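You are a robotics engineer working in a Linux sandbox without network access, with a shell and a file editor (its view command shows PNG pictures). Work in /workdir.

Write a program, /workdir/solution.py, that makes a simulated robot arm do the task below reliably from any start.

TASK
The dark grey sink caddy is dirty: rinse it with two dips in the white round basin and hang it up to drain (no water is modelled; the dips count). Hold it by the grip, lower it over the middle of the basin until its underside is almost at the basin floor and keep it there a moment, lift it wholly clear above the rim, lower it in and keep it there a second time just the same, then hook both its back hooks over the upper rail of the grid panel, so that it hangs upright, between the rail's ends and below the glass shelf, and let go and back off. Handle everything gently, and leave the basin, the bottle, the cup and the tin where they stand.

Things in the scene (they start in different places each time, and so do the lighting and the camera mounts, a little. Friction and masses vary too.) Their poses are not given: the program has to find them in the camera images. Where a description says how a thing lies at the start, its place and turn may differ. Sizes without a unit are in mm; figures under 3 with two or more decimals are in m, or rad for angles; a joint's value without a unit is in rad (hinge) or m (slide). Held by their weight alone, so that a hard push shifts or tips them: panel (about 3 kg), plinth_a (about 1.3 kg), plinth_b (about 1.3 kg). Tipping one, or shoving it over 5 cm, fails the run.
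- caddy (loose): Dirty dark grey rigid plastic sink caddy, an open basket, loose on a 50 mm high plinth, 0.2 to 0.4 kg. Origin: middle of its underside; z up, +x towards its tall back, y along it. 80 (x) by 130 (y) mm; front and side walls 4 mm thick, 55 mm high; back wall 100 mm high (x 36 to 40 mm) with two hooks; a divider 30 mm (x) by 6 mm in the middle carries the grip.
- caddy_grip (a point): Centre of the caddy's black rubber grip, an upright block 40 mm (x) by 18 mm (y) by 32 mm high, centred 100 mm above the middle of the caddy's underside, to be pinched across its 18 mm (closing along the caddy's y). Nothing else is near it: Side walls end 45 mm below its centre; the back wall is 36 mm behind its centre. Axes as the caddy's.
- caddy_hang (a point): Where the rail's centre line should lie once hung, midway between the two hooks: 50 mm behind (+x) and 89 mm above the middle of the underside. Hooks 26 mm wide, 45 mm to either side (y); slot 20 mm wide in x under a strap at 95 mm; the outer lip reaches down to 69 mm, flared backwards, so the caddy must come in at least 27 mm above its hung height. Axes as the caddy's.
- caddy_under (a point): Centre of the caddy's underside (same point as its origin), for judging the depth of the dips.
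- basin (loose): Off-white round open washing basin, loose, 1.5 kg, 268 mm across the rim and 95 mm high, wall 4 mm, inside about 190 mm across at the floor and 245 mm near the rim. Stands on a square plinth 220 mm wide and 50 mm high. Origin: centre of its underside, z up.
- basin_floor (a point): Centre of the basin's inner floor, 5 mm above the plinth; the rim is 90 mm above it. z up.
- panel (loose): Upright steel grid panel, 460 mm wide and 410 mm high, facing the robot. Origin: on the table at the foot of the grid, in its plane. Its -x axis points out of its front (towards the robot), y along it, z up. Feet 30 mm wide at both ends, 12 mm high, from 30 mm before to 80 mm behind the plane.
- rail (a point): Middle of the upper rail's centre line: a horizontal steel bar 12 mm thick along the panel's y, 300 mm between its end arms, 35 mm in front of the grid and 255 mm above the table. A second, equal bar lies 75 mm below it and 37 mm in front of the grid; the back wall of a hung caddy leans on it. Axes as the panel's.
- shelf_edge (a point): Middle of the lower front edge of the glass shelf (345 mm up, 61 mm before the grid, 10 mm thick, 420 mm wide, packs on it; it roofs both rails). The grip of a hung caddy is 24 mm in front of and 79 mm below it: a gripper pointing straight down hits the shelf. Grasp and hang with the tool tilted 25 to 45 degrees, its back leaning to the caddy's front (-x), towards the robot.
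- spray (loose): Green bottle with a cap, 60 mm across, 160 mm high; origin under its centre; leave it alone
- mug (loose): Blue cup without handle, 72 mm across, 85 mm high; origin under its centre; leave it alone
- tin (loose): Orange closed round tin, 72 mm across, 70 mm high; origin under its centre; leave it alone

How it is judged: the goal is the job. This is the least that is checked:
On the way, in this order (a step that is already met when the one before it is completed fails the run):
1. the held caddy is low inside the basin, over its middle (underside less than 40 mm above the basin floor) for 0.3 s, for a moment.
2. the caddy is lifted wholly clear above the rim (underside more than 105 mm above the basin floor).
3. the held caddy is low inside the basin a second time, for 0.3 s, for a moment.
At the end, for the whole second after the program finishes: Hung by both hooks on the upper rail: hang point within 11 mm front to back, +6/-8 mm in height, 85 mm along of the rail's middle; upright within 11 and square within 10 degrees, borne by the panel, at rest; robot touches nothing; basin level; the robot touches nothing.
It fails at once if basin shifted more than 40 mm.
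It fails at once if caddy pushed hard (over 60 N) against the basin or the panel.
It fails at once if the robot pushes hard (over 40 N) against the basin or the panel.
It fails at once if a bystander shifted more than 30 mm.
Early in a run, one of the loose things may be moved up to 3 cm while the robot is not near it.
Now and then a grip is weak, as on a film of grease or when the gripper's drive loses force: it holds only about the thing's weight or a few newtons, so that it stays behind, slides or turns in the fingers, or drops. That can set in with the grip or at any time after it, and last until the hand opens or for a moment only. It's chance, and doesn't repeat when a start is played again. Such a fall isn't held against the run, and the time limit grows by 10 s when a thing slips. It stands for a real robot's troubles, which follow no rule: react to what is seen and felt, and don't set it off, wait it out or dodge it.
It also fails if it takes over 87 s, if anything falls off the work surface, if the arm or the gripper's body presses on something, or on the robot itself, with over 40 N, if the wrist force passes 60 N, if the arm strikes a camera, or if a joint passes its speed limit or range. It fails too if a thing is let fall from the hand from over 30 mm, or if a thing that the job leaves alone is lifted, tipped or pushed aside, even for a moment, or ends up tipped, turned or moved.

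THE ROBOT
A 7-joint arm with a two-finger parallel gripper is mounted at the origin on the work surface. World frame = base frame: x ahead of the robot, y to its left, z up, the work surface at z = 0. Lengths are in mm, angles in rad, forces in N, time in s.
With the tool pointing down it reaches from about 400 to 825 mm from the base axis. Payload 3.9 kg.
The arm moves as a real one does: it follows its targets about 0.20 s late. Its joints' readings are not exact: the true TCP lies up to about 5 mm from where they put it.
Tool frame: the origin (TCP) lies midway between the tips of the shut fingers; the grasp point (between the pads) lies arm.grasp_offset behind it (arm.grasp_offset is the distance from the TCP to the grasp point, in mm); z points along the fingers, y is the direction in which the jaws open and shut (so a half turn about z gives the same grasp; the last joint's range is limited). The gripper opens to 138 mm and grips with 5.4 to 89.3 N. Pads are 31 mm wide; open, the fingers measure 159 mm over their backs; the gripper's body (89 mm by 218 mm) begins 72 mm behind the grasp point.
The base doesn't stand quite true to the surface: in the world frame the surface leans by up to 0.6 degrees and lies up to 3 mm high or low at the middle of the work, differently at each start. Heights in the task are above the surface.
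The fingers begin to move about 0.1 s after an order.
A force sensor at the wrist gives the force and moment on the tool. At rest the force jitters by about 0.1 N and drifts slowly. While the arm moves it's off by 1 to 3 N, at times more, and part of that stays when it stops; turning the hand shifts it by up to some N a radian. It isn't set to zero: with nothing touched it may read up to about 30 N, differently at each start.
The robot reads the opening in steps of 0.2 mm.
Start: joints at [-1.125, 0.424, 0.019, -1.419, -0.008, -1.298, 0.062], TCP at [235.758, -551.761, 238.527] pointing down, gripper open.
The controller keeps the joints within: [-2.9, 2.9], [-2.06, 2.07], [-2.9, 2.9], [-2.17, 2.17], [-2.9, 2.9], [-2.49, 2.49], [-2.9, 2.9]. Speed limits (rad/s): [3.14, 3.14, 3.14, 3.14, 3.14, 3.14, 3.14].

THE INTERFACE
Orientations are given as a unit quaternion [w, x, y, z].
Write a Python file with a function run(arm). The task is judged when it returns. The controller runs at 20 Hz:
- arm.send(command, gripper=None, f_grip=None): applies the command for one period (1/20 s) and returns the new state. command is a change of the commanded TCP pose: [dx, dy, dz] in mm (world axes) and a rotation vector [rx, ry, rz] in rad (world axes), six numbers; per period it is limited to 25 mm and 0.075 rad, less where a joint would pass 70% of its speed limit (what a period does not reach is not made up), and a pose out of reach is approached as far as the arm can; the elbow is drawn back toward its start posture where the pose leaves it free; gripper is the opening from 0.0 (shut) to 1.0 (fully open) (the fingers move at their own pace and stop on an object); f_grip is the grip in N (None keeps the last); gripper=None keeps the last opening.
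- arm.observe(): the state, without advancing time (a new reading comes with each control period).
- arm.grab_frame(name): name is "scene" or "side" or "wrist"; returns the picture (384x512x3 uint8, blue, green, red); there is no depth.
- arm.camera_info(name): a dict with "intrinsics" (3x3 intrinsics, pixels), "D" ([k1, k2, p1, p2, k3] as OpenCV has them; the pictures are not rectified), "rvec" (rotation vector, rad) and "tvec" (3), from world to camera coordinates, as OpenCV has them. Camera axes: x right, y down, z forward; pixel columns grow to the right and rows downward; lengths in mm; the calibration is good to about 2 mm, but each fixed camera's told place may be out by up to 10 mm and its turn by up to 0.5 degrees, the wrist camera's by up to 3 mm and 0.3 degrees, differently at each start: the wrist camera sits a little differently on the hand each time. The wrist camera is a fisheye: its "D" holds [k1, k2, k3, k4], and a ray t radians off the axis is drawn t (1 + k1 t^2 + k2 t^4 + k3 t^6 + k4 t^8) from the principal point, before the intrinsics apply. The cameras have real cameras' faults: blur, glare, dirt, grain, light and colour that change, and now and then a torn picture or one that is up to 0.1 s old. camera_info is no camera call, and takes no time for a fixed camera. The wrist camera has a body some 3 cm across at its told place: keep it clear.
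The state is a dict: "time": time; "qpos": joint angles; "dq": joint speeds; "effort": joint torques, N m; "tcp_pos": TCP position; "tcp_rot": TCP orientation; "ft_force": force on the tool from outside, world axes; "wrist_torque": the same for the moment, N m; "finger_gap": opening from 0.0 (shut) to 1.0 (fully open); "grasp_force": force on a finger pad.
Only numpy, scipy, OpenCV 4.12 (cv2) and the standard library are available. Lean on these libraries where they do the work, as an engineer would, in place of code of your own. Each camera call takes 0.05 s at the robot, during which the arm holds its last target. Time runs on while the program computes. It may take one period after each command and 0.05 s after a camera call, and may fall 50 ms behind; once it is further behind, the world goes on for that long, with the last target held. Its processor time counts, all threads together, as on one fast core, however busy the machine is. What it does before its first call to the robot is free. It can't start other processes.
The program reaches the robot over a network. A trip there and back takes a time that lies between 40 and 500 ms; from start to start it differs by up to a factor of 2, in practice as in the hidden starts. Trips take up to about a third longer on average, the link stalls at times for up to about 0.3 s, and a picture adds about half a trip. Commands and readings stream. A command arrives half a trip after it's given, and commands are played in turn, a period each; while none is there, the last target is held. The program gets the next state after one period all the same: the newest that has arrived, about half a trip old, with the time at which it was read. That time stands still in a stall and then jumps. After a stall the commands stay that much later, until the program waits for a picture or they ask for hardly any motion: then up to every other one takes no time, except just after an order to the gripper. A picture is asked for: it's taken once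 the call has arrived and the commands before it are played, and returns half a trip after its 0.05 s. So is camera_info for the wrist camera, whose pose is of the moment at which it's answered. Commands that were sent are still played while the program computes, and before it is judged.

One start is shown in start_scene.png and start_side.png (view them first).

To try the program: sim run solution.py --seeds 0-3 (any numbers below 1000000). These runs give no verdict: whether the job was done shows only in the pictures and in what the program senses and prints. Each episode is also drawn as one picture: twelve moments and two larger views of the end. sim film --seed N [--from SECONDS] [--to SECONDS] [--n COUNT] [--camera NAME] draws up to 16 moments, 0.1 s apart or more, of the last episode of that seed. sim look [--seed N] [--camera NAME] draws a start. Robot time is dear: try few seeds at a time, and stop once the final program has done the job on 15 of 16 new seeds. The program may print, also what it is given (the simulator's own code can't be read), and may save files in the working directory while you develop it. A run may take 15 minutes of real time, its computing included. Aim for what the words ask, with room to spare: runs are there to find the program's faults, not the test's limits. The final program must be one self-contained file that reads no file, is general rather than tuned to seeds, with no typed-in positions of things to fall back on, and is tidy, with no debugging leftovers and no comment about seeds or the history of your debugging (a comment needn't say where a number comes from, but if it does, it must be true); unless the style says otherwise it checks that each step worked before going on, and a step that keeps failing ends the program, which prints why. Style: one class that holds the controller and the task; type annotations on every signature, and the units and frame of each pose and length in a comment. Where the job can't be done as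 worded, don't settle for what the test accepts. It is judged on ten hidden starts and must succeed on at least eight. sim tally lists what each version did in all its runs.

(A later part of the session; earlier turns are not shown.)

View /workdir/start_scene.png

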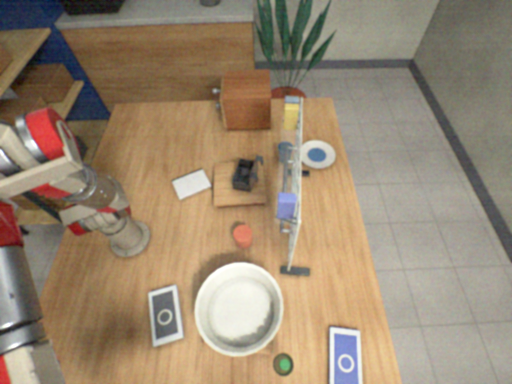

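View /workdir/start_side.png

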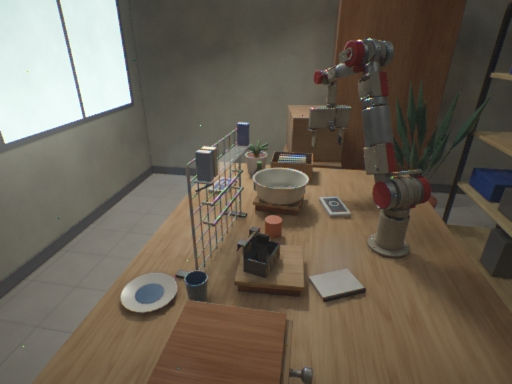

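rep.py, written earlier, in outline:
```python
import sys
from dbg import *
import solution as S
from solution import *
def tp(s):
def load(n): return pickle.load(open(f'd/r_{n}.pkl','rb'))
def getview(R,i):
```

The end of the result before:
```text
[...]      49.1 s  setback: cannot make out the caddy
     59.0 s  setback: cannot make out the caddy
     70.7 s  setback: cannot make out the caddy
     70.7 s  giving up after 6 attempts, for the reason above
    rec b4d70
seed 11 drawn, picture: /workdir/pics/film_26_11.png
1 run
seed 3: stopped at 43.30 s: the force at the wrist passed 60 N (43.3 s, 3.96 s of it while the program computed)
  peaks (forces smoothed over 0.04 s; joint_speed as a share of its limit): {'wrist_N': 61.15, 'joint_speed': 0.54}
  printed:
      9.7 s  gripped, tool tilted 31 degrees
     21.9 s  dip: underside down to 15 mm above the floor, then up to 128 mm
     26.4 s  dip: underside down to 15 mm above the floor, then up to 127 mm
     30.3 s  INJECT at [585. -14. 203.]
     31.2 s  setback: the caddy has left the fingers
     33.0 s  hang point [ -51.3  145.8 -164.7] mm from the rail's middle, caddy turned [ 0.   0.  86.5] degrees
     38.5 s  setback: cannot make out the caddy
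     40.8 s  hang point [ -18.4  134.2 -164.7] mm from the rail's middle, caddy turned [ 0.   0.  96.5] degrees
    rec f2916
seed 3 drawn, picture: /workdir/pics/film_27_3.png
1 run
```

```bash
cd /workdir; for n in 44c86 b4d70 f2916; do python3 rep.py $n | cut -c1-110; cp m.png m_$n.png; done; sim film --seed 11 --from 23 --to 24.2 --n 12 --camera wrist;  sim film --seed 10 --from 12.6 --to 13.8 --n 12 --camera side
```

View /workdir/m_44c86.png

View /workdir/m_b4d70.png

View /workdir/m_f2916.png

```text
0 scene 0.5 
1 side 0.8 
2 wrist 4.7  CADDY [ 552.19 -232.6    47.24    9.65    0.12    0.66] 0.79
3 wrist 6.8  CADDY [ 552.14 -232.37   45.38    9.56    0.18    0.85] 0.79
4 wrist 9.3  CADDY [ 550.95 -233.44   46.16    9.66    0.13    0.69] 0.78
5 wrist 11.1  CADDY [ 551.56 -233.01   66.18   10.02    0.08    0.47] 0.76 held [  0.78  -1.12 -12.43] [-0.5 3
6 wrist 15.4  CADDY [564.67  16.44   4.19 -22.64   2.73  -1.09] 0.24
7 scene 16.1 
8 side 16.4 
9 wrist 19.5  CADDY [569.05  31.73  36.53 -18.34  -0.14   0.29] 0.31
10 wrist 19.9  CADDY [569.3   31.8   36.47 -18.03  -0.05   0.39] 0.31
11 wrist 21.6  CADDY [573.34  31.01  31.74 -17.24  -2.01   0.85] 0.31
12 scene 22.3 
13 side 22.6 
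14 wrist 30.3  CADDY [564.12 -21.41  44.86  81.48  -0.02   0.11] 0.23
15 wrist 30.8  CADDY [587.8  -22.83  46.79 105.54  -0.08   0.06] 0.23
16 wrist 35.0  CADDY [589.85  15.53   1.23 159.69  -1.66   0.02] 0.32
17 scene 35.7 
18 side 36.0 
19 wrist 40.3  CADDY [587.29  14.43  -4.05 159.04  -3.18  -1.  ] 0.29
20 scene 41.0 
21 side 41.4 
0 scene 0.4 
1 side 0.7 
2 wrist 4.7  CADDY [ 469.45 -336.34   43.66    8.18    0.11    0.  ] 0.82
3 wrist 6.8  CADDY [ 469.24 -336.81   43.51    8.14    0.11    0.1 ] 0.82
4 wrist 9.1  CADDY [ 470.02 -337.19   43.7     8.08    0.08   -0.17] 0.82
5 wrist 10.7  CADDY [ 471.68 -338.09   63.96    7.99   -0.9    -0.33] 0.73 held [  0.87   1.17 -11.96] [ 0.2  
6 wrist 16.2  CADDY [384.7  293.7  197.8  -39.97  -0.46  -0.37] 0.77 held [  0.82   1.2  -11.99] [ 0.24 32.48]
7 wrist 20.5  CADDY [416.48 260.61  59.42 -40.01   1.15  -0.49] 0.73 held [  0.24   1.29 -12.56] [ 0.32 34.13]
8 wrist 23.0  CADDY [419.53 259.18 171.13 -40.05  -0.94  -0.47] 0.82 held [ -0.58   1.09 -11.18] [ 0.29 31.95]
9 wrist 25.5  CADDY [372.09 275.74  11.02 -44.47   6.16   0.24] 0.25
10 scene 26.1 
11 side 26.4 
12 wrist 31.9  CADDY [358.74 276.03  39.09  51.4    0.25   0.32] 0.29
13 wrist 32.3  CADDY [357.62 274.55  42.38  51.31  -0.41   0.64] 0.28
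14 wrist 34.5  CADDY [357.37 278.34   3.65  55.1   -4.62   2.79] 0.32
15 scene 35.1 
16 side 35.4 
17 wrist 43.4  CADDY [362.7  281.28  48.9  -48.13   0.     0.11] 0.21
18 wrist 43.7  CADDY [345.92 238.64  44.94 -90.05  -0.04   0.07] 0.17
19 wrist 45.4  CADDY [390.36 257.69  -7.15 -35.85  -5.59   0.91] 0.29
20 scene 45.9 
21 side 46.2 
22 wrist 48.7  CADDY [346.2  238.92  46.   -89.95  -0.01   0.04] 0.18
23 wrist 49.1  CADDY [346.2  238.85  46.22 -89.85   0.03   0.02] 0.20
24 wrist 50.7  CADDY [390.15 257.85  -7.82 -35.71  -5.45   0.94] 0.26
25 scene 51.3 
26 side 51.6 
27 wrist 58.7  CADDY [357.47 274.36  42.7   51.38  -0.36   0.66] 0.28
28 wrist 59.0  CADDY [357.67 274.31  41.91  51.53  -0.36   0.52] 0.29
29 wrist 61.4  CADDY [358.05 279.1   -0.97  54.86  -4.93   2.7 ] 0.34
30 scene 62.0 
31 side 62.3 
32 wrist 70.3  CADDY [345.96 238.47  45.41 -90.05  -0.03  -0.02] 0.19
33 wrist 70.7  CADDY [345.95 237.61  44.34 -89.88  -0.05  -0.  ] 0.20
0 scene 0.3 
1 side 0.5 
2 wrist 5.8  CADDY [451.78 325.9   47.64  -3.35  -0.04   0.1 ] 0.76
3 wrist 7.6  CADDY [452.01 324.98  45.88  -3.38  -0.61   0.09] 0.81
4 wrist 9.7  CADDY [451.6  324.44  47.33  -3.15  -0.6   -0.05] 0.79
5 wrist 11.2  CADDY [454.57 325.1   70.67  -3.37  -0.91   0.17] 0.79 held [  3.49  -0.04 -13.25] [-0.   30.76]
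6 wrist 15.9  CADDY [ 375.59 -276.18  197.64   20.19   -0.21    0.11] 0.75 held [  3.49  -0.02 -13.04] [-0.01 
7 wrist 19.5  CADDY [ 430.45 -253.56   63.62   20.02    0.11    0.16] 0.76 held [  3.71   0.06 -13.21] [-0.06 
8 wrist 21.9  CADDY [ 430.2  -253.36  176.28   19.99    0.07    0.2 ] 0.76 held [  3.62  -0.01 -13.13] [-0.02 
9 wrist 23.9  CADDY [ 430.34 -253.81   63.66   19.98    0.11    0.16] 0.75 held [  3.7    0.08 -13.32] [-0.04 
10 wrist 26.4  CADDY [ 429.99 -253.44  176.2    19.99    0.13    0.22] 0.76 held [  3.65   0.02 -13.2 ] [-0.04
11 wrist 29.1  CADDY [532.06  -4.81 202.66  -5.98   0.43   0.34] 0.75 held [  3.45   0.24 -12.71] [-0.09 31.17
12 wrist 30.9  CADDY [621.82 -22.25 199.86  -6.02 -12.44  -0.09] 0.36 held [ 3.52  1.84 -7.13] [-0.48 18.48] P
13 wrist 33.0  CADDY [635.12  97.43  37.35 -59.55   1.62  -1.19] 0.26
14 scene 33.6 
15 side 33.8 
16 wrist 38.2  CADDY [676.06 126.14  -5.59 111.78   0.01   0.22] 0.19
17 wrist 38.5  CADDY [675.8  126.48  -6.76 111.68   0.04   0.29] 0.20
18 wrist 40.8  CADDY [691.69 105.48  -0.59 140.61   2.2   -3.15] 0.28
19 scene 41.4 
20 side 41.6 
picture: /workdir/pics/part_0_11.png
picture: /workdir/pics/part_1_10.png
```

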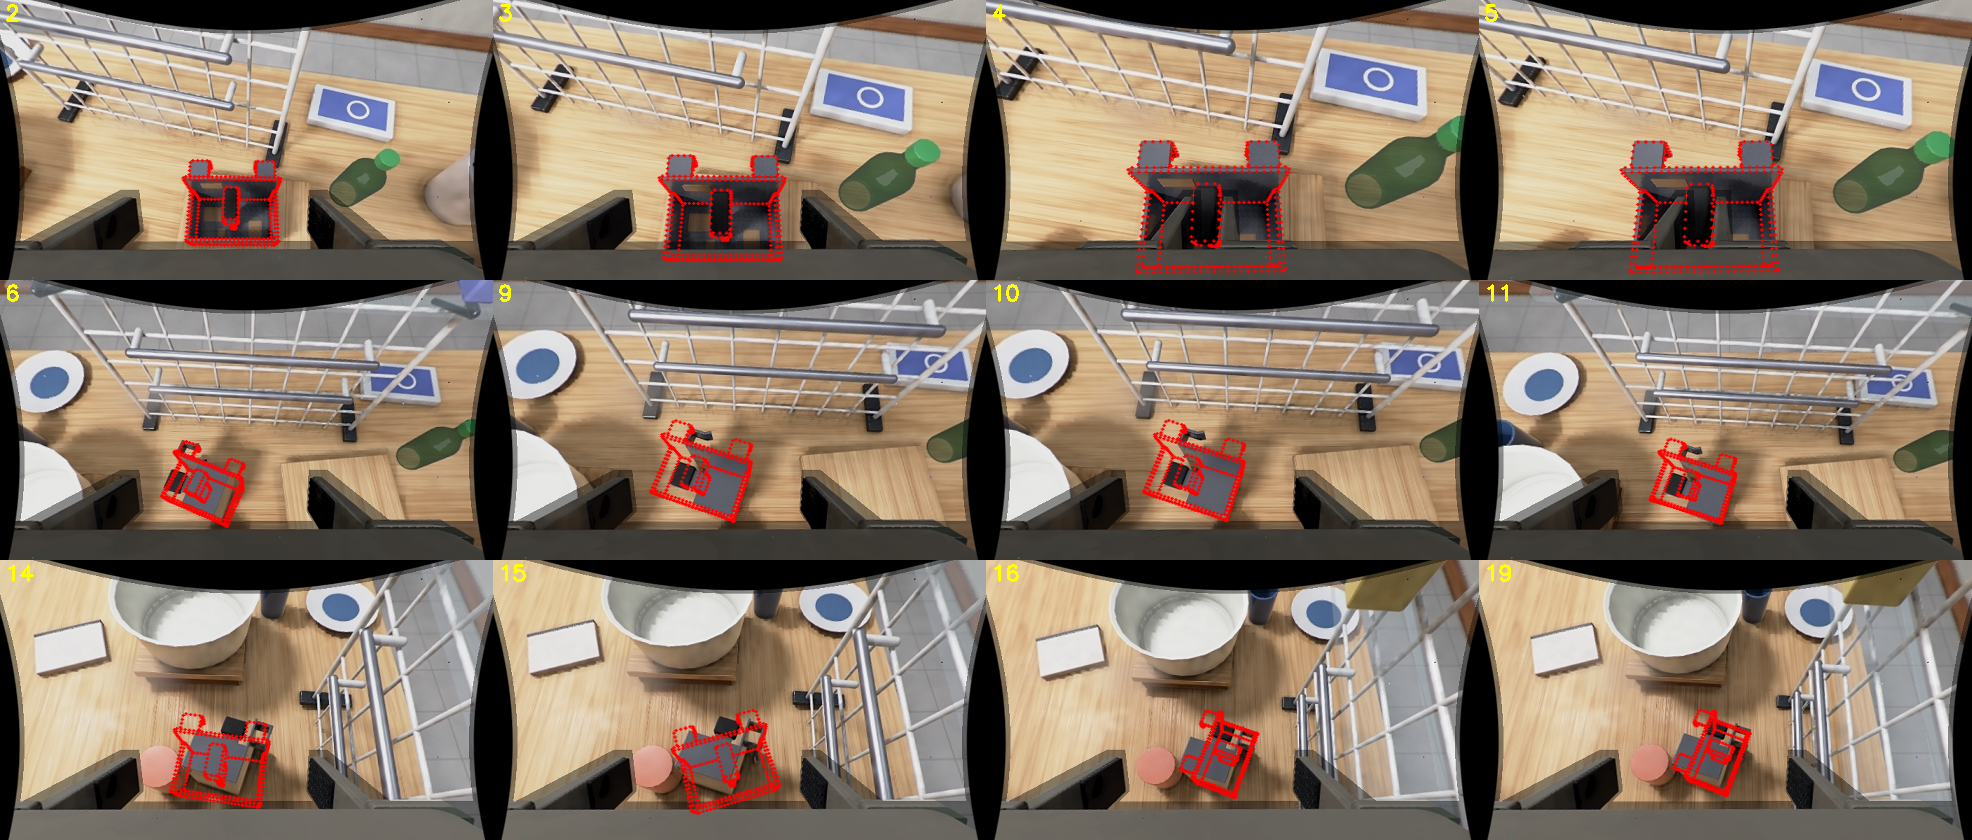

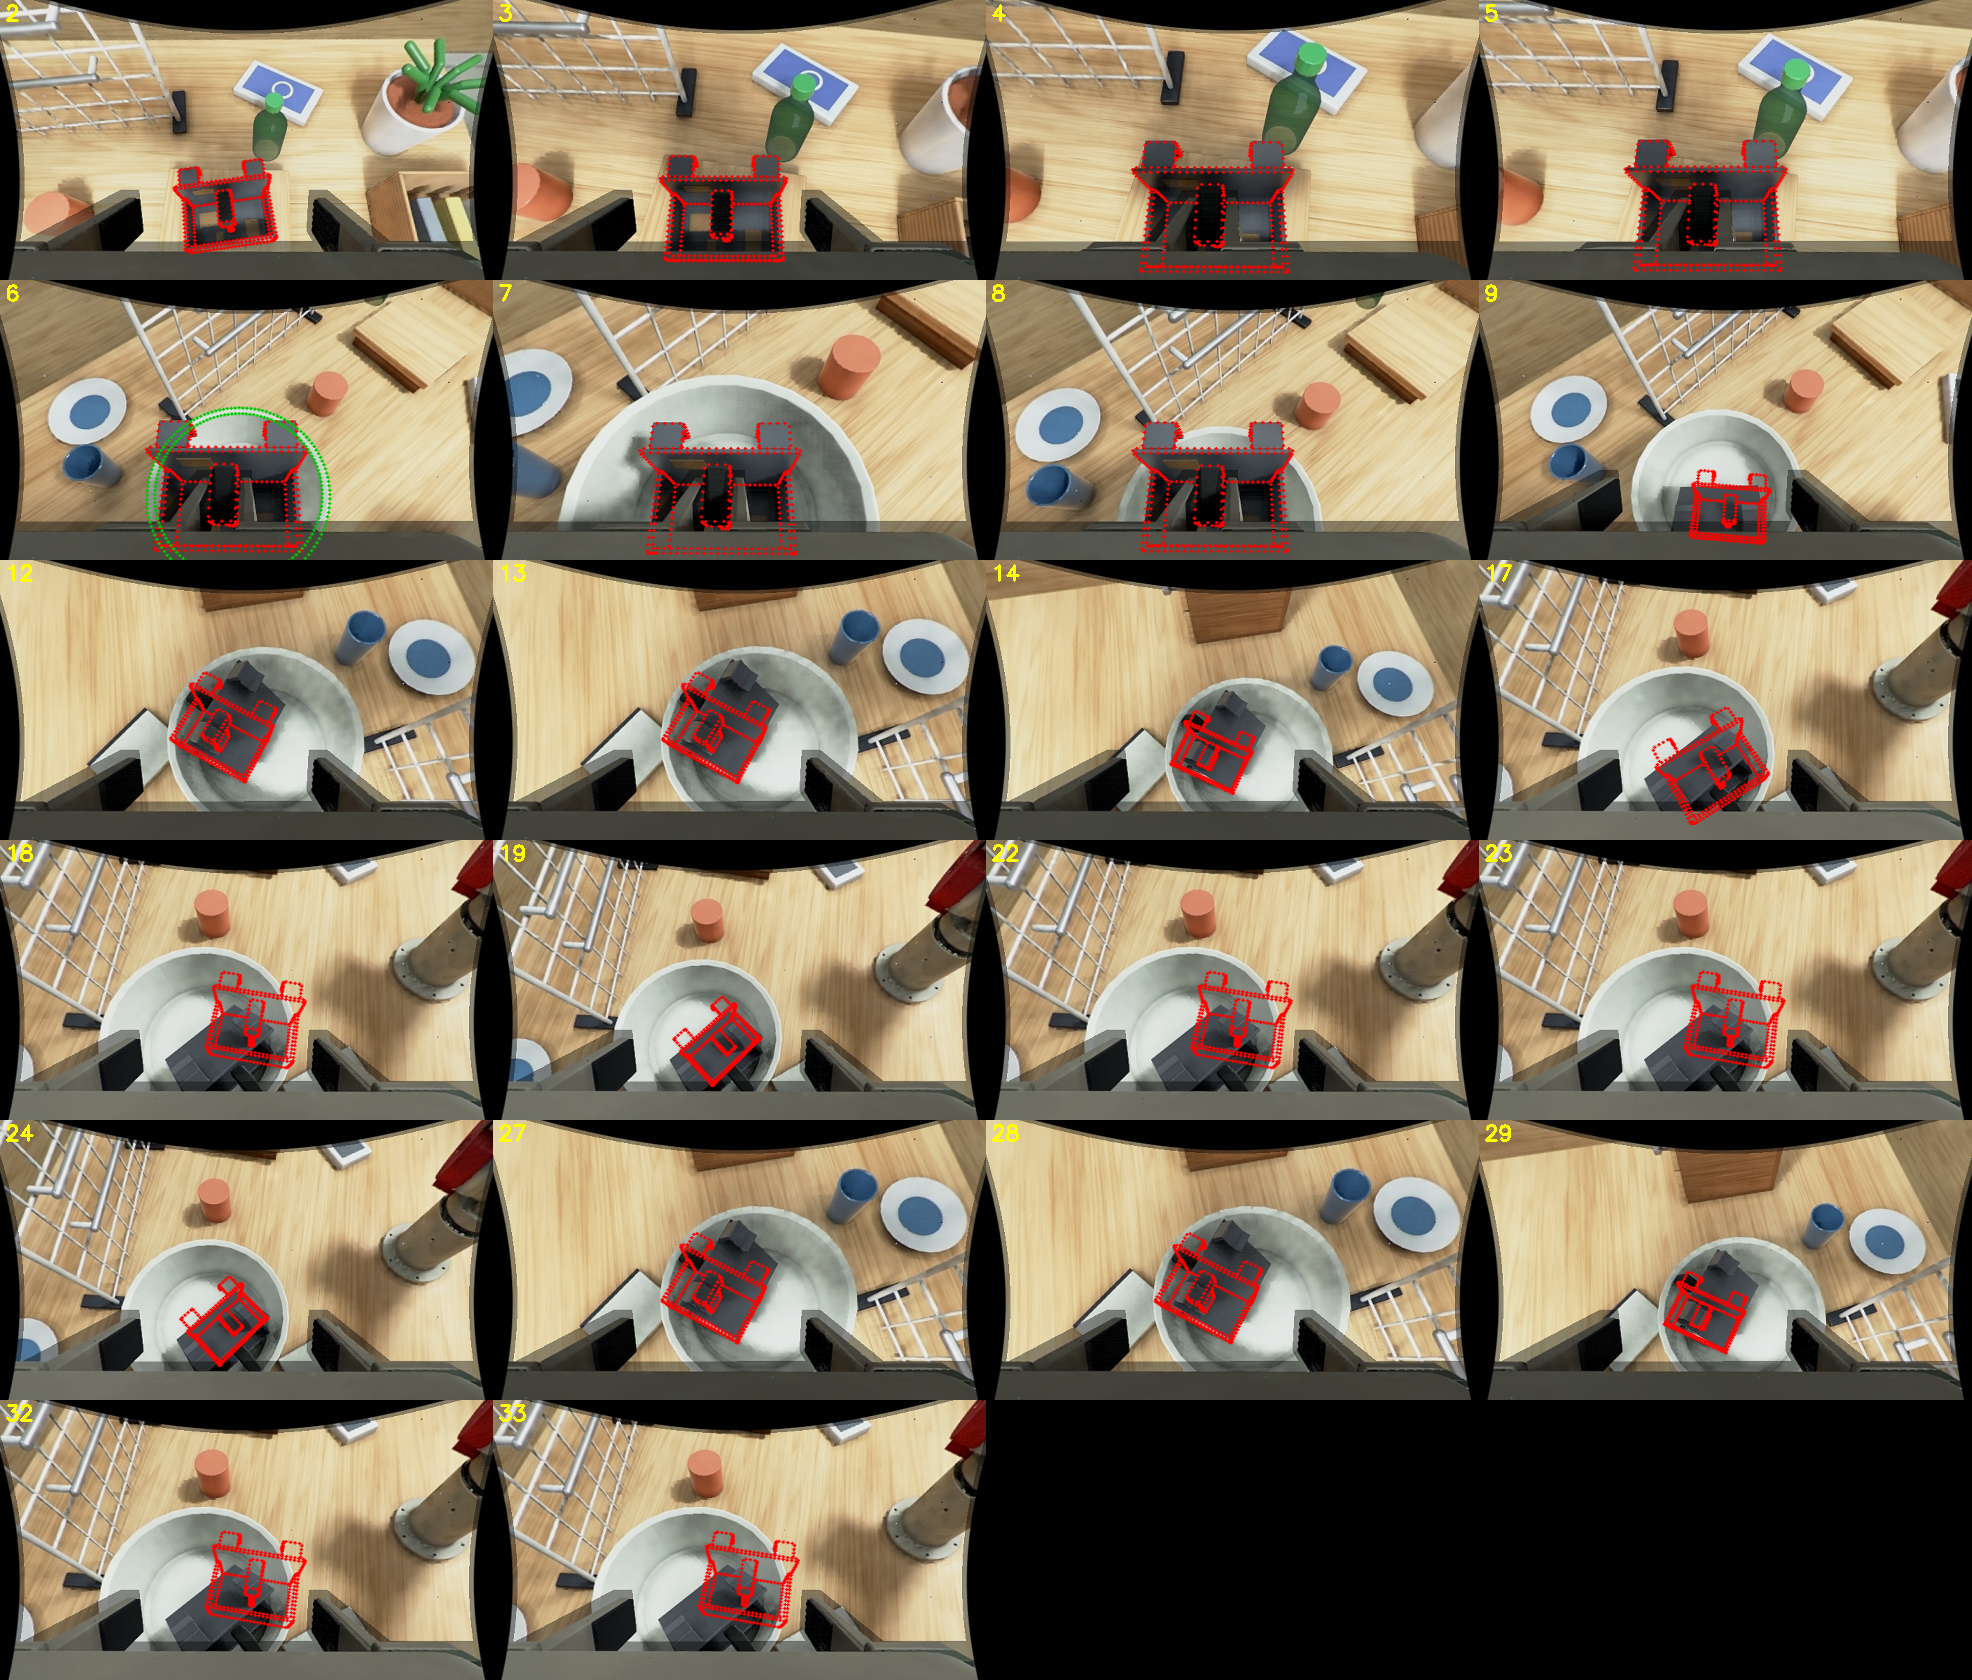

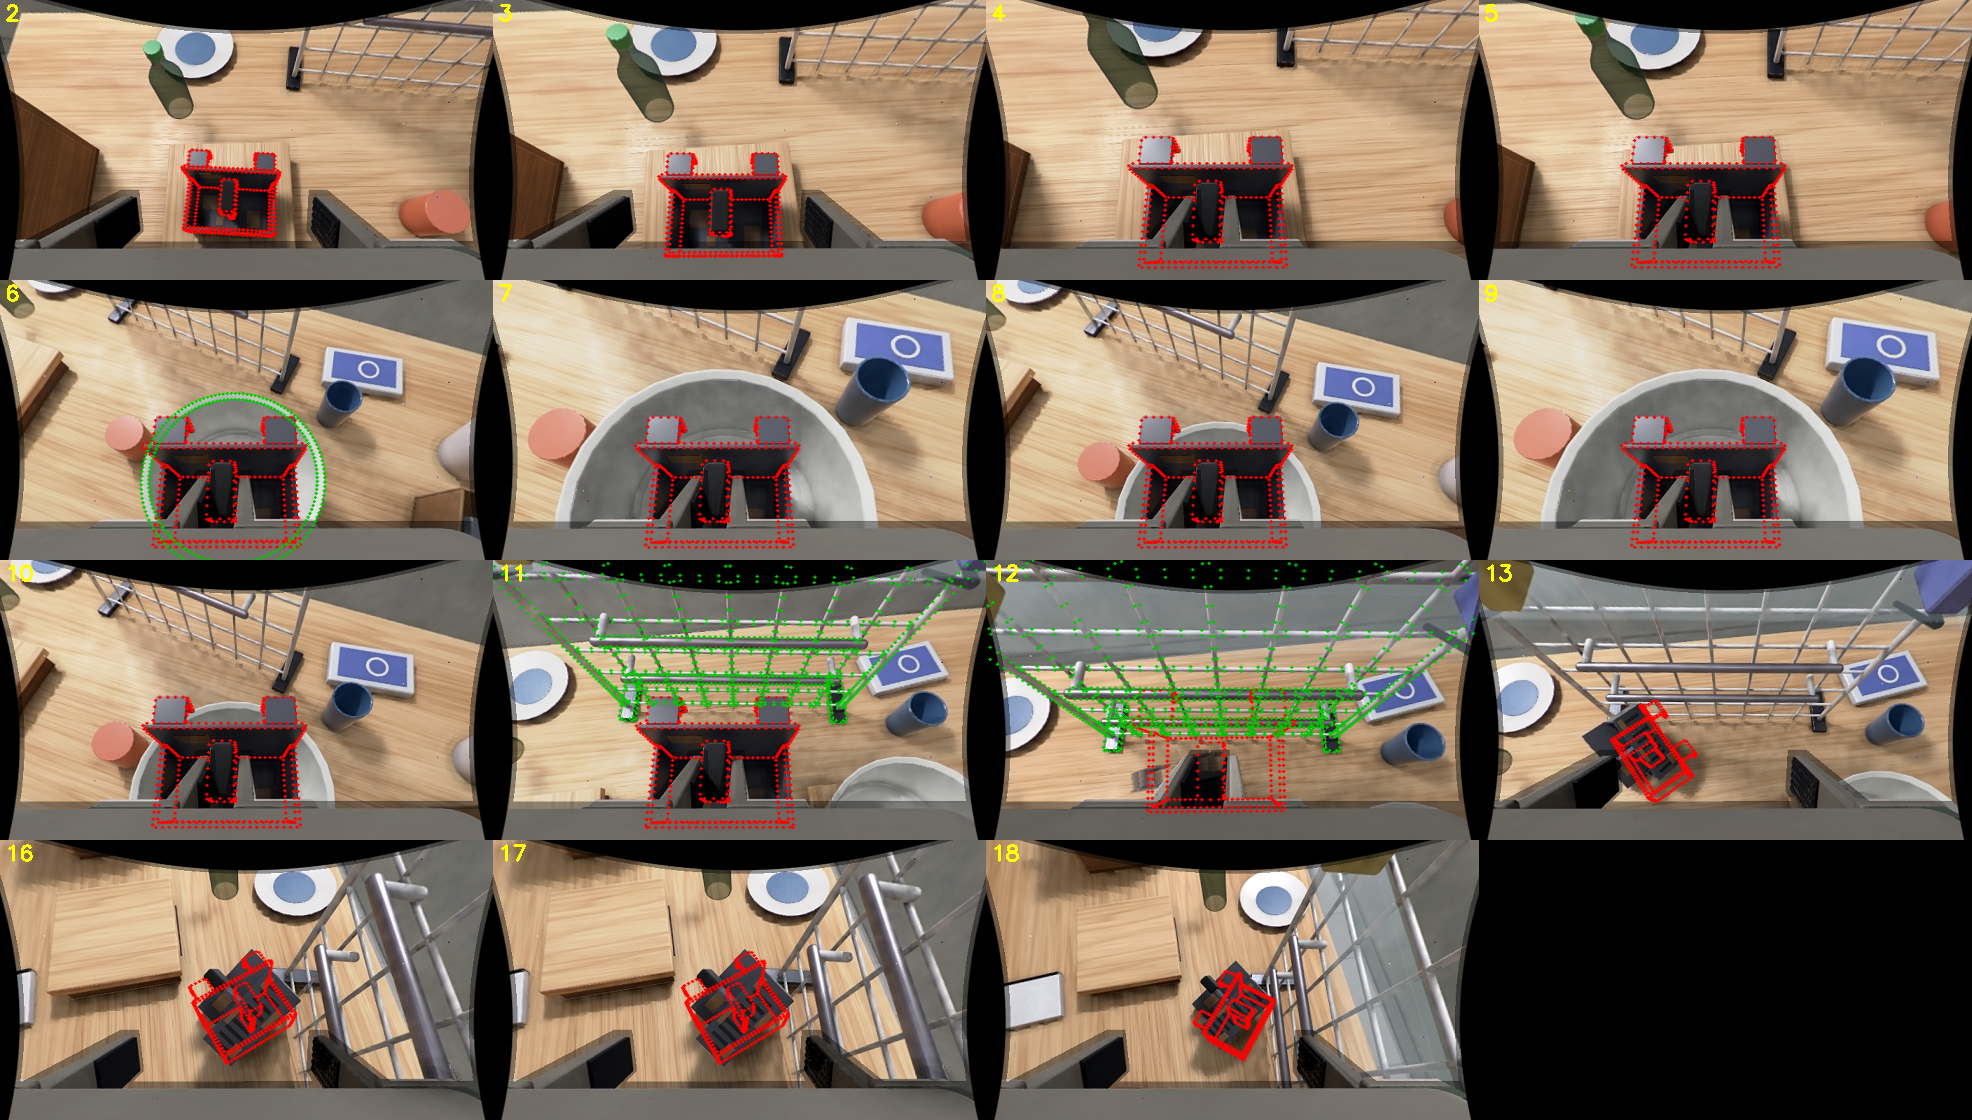

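View /workdir/pics/part_0_11.png

View /workdir/pics/part_1_10.png

```bash
cd /workdir; cat > gf.py <<'E'
from rep import *
import glob,sys
for f in sys.argv[1:] or sorted(glob.glob('d/r_*')):
    R=pickle.load(open(f,'rb'))
    print(f,[(round(s['time'],2),round(s['grasp_force'])) for c,s in R['states'] if abs(s['finger_gap']*138-18)<1 and s['grasp_force']<42][:14])
E
python3 gf.py
```

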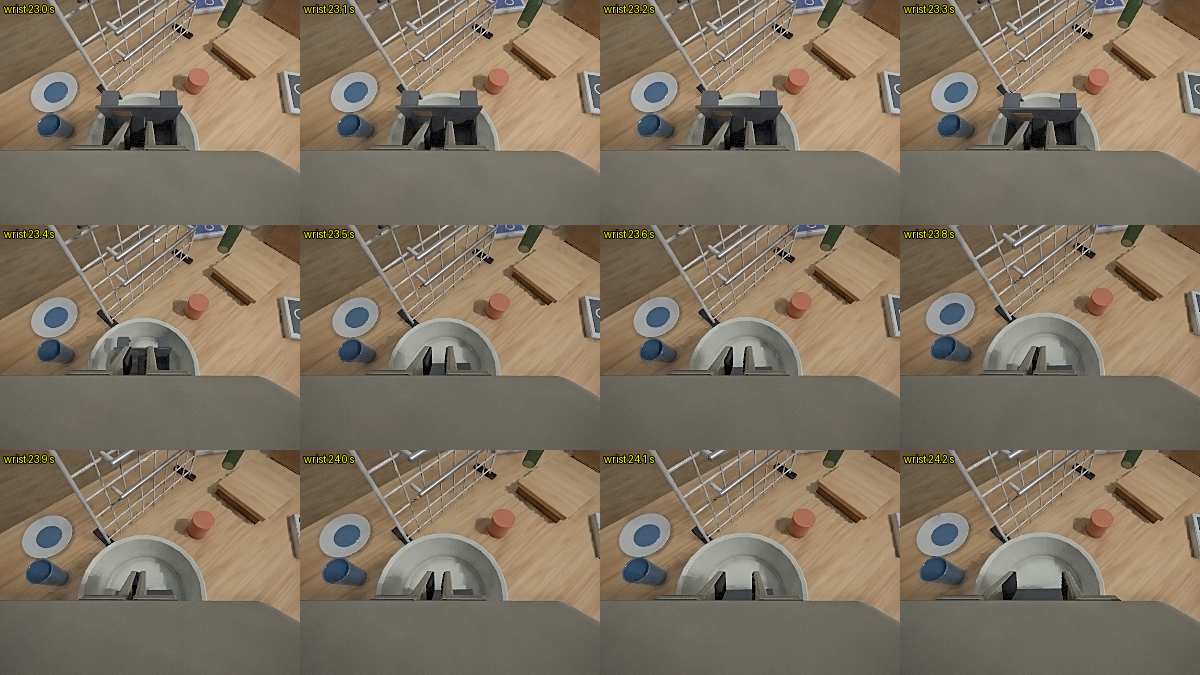

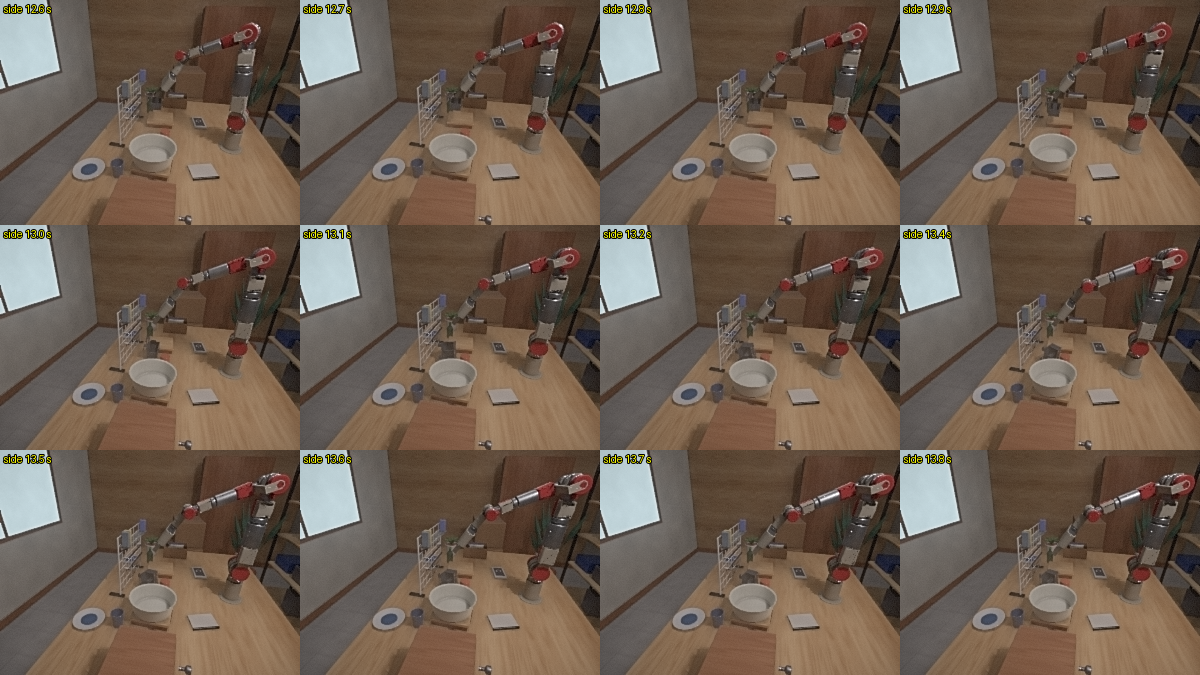

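```text
d/r_1f4ca.pkl []
d/r_21d51.pkl [(7.92, 4)]
d/r_26a54.pkl [(8.57, 4), (10.87, 19), (10.91, 14)]
d/r_32d42.pkl [(7.2, 4)]
d/r_44c86.pkl [(12.84, 0)]
d/r_6deca.pkl []
d/r_70f03.pkl []
d/r_92e9b.pkl [(41.21, 0)]
d/r_b4d70.pkl [(23.29, 0)]
d/r_b6b83.pkl []
d/r_cdc49.pkl []
d/r_f2916.pkl [(30.57, 0)]
```

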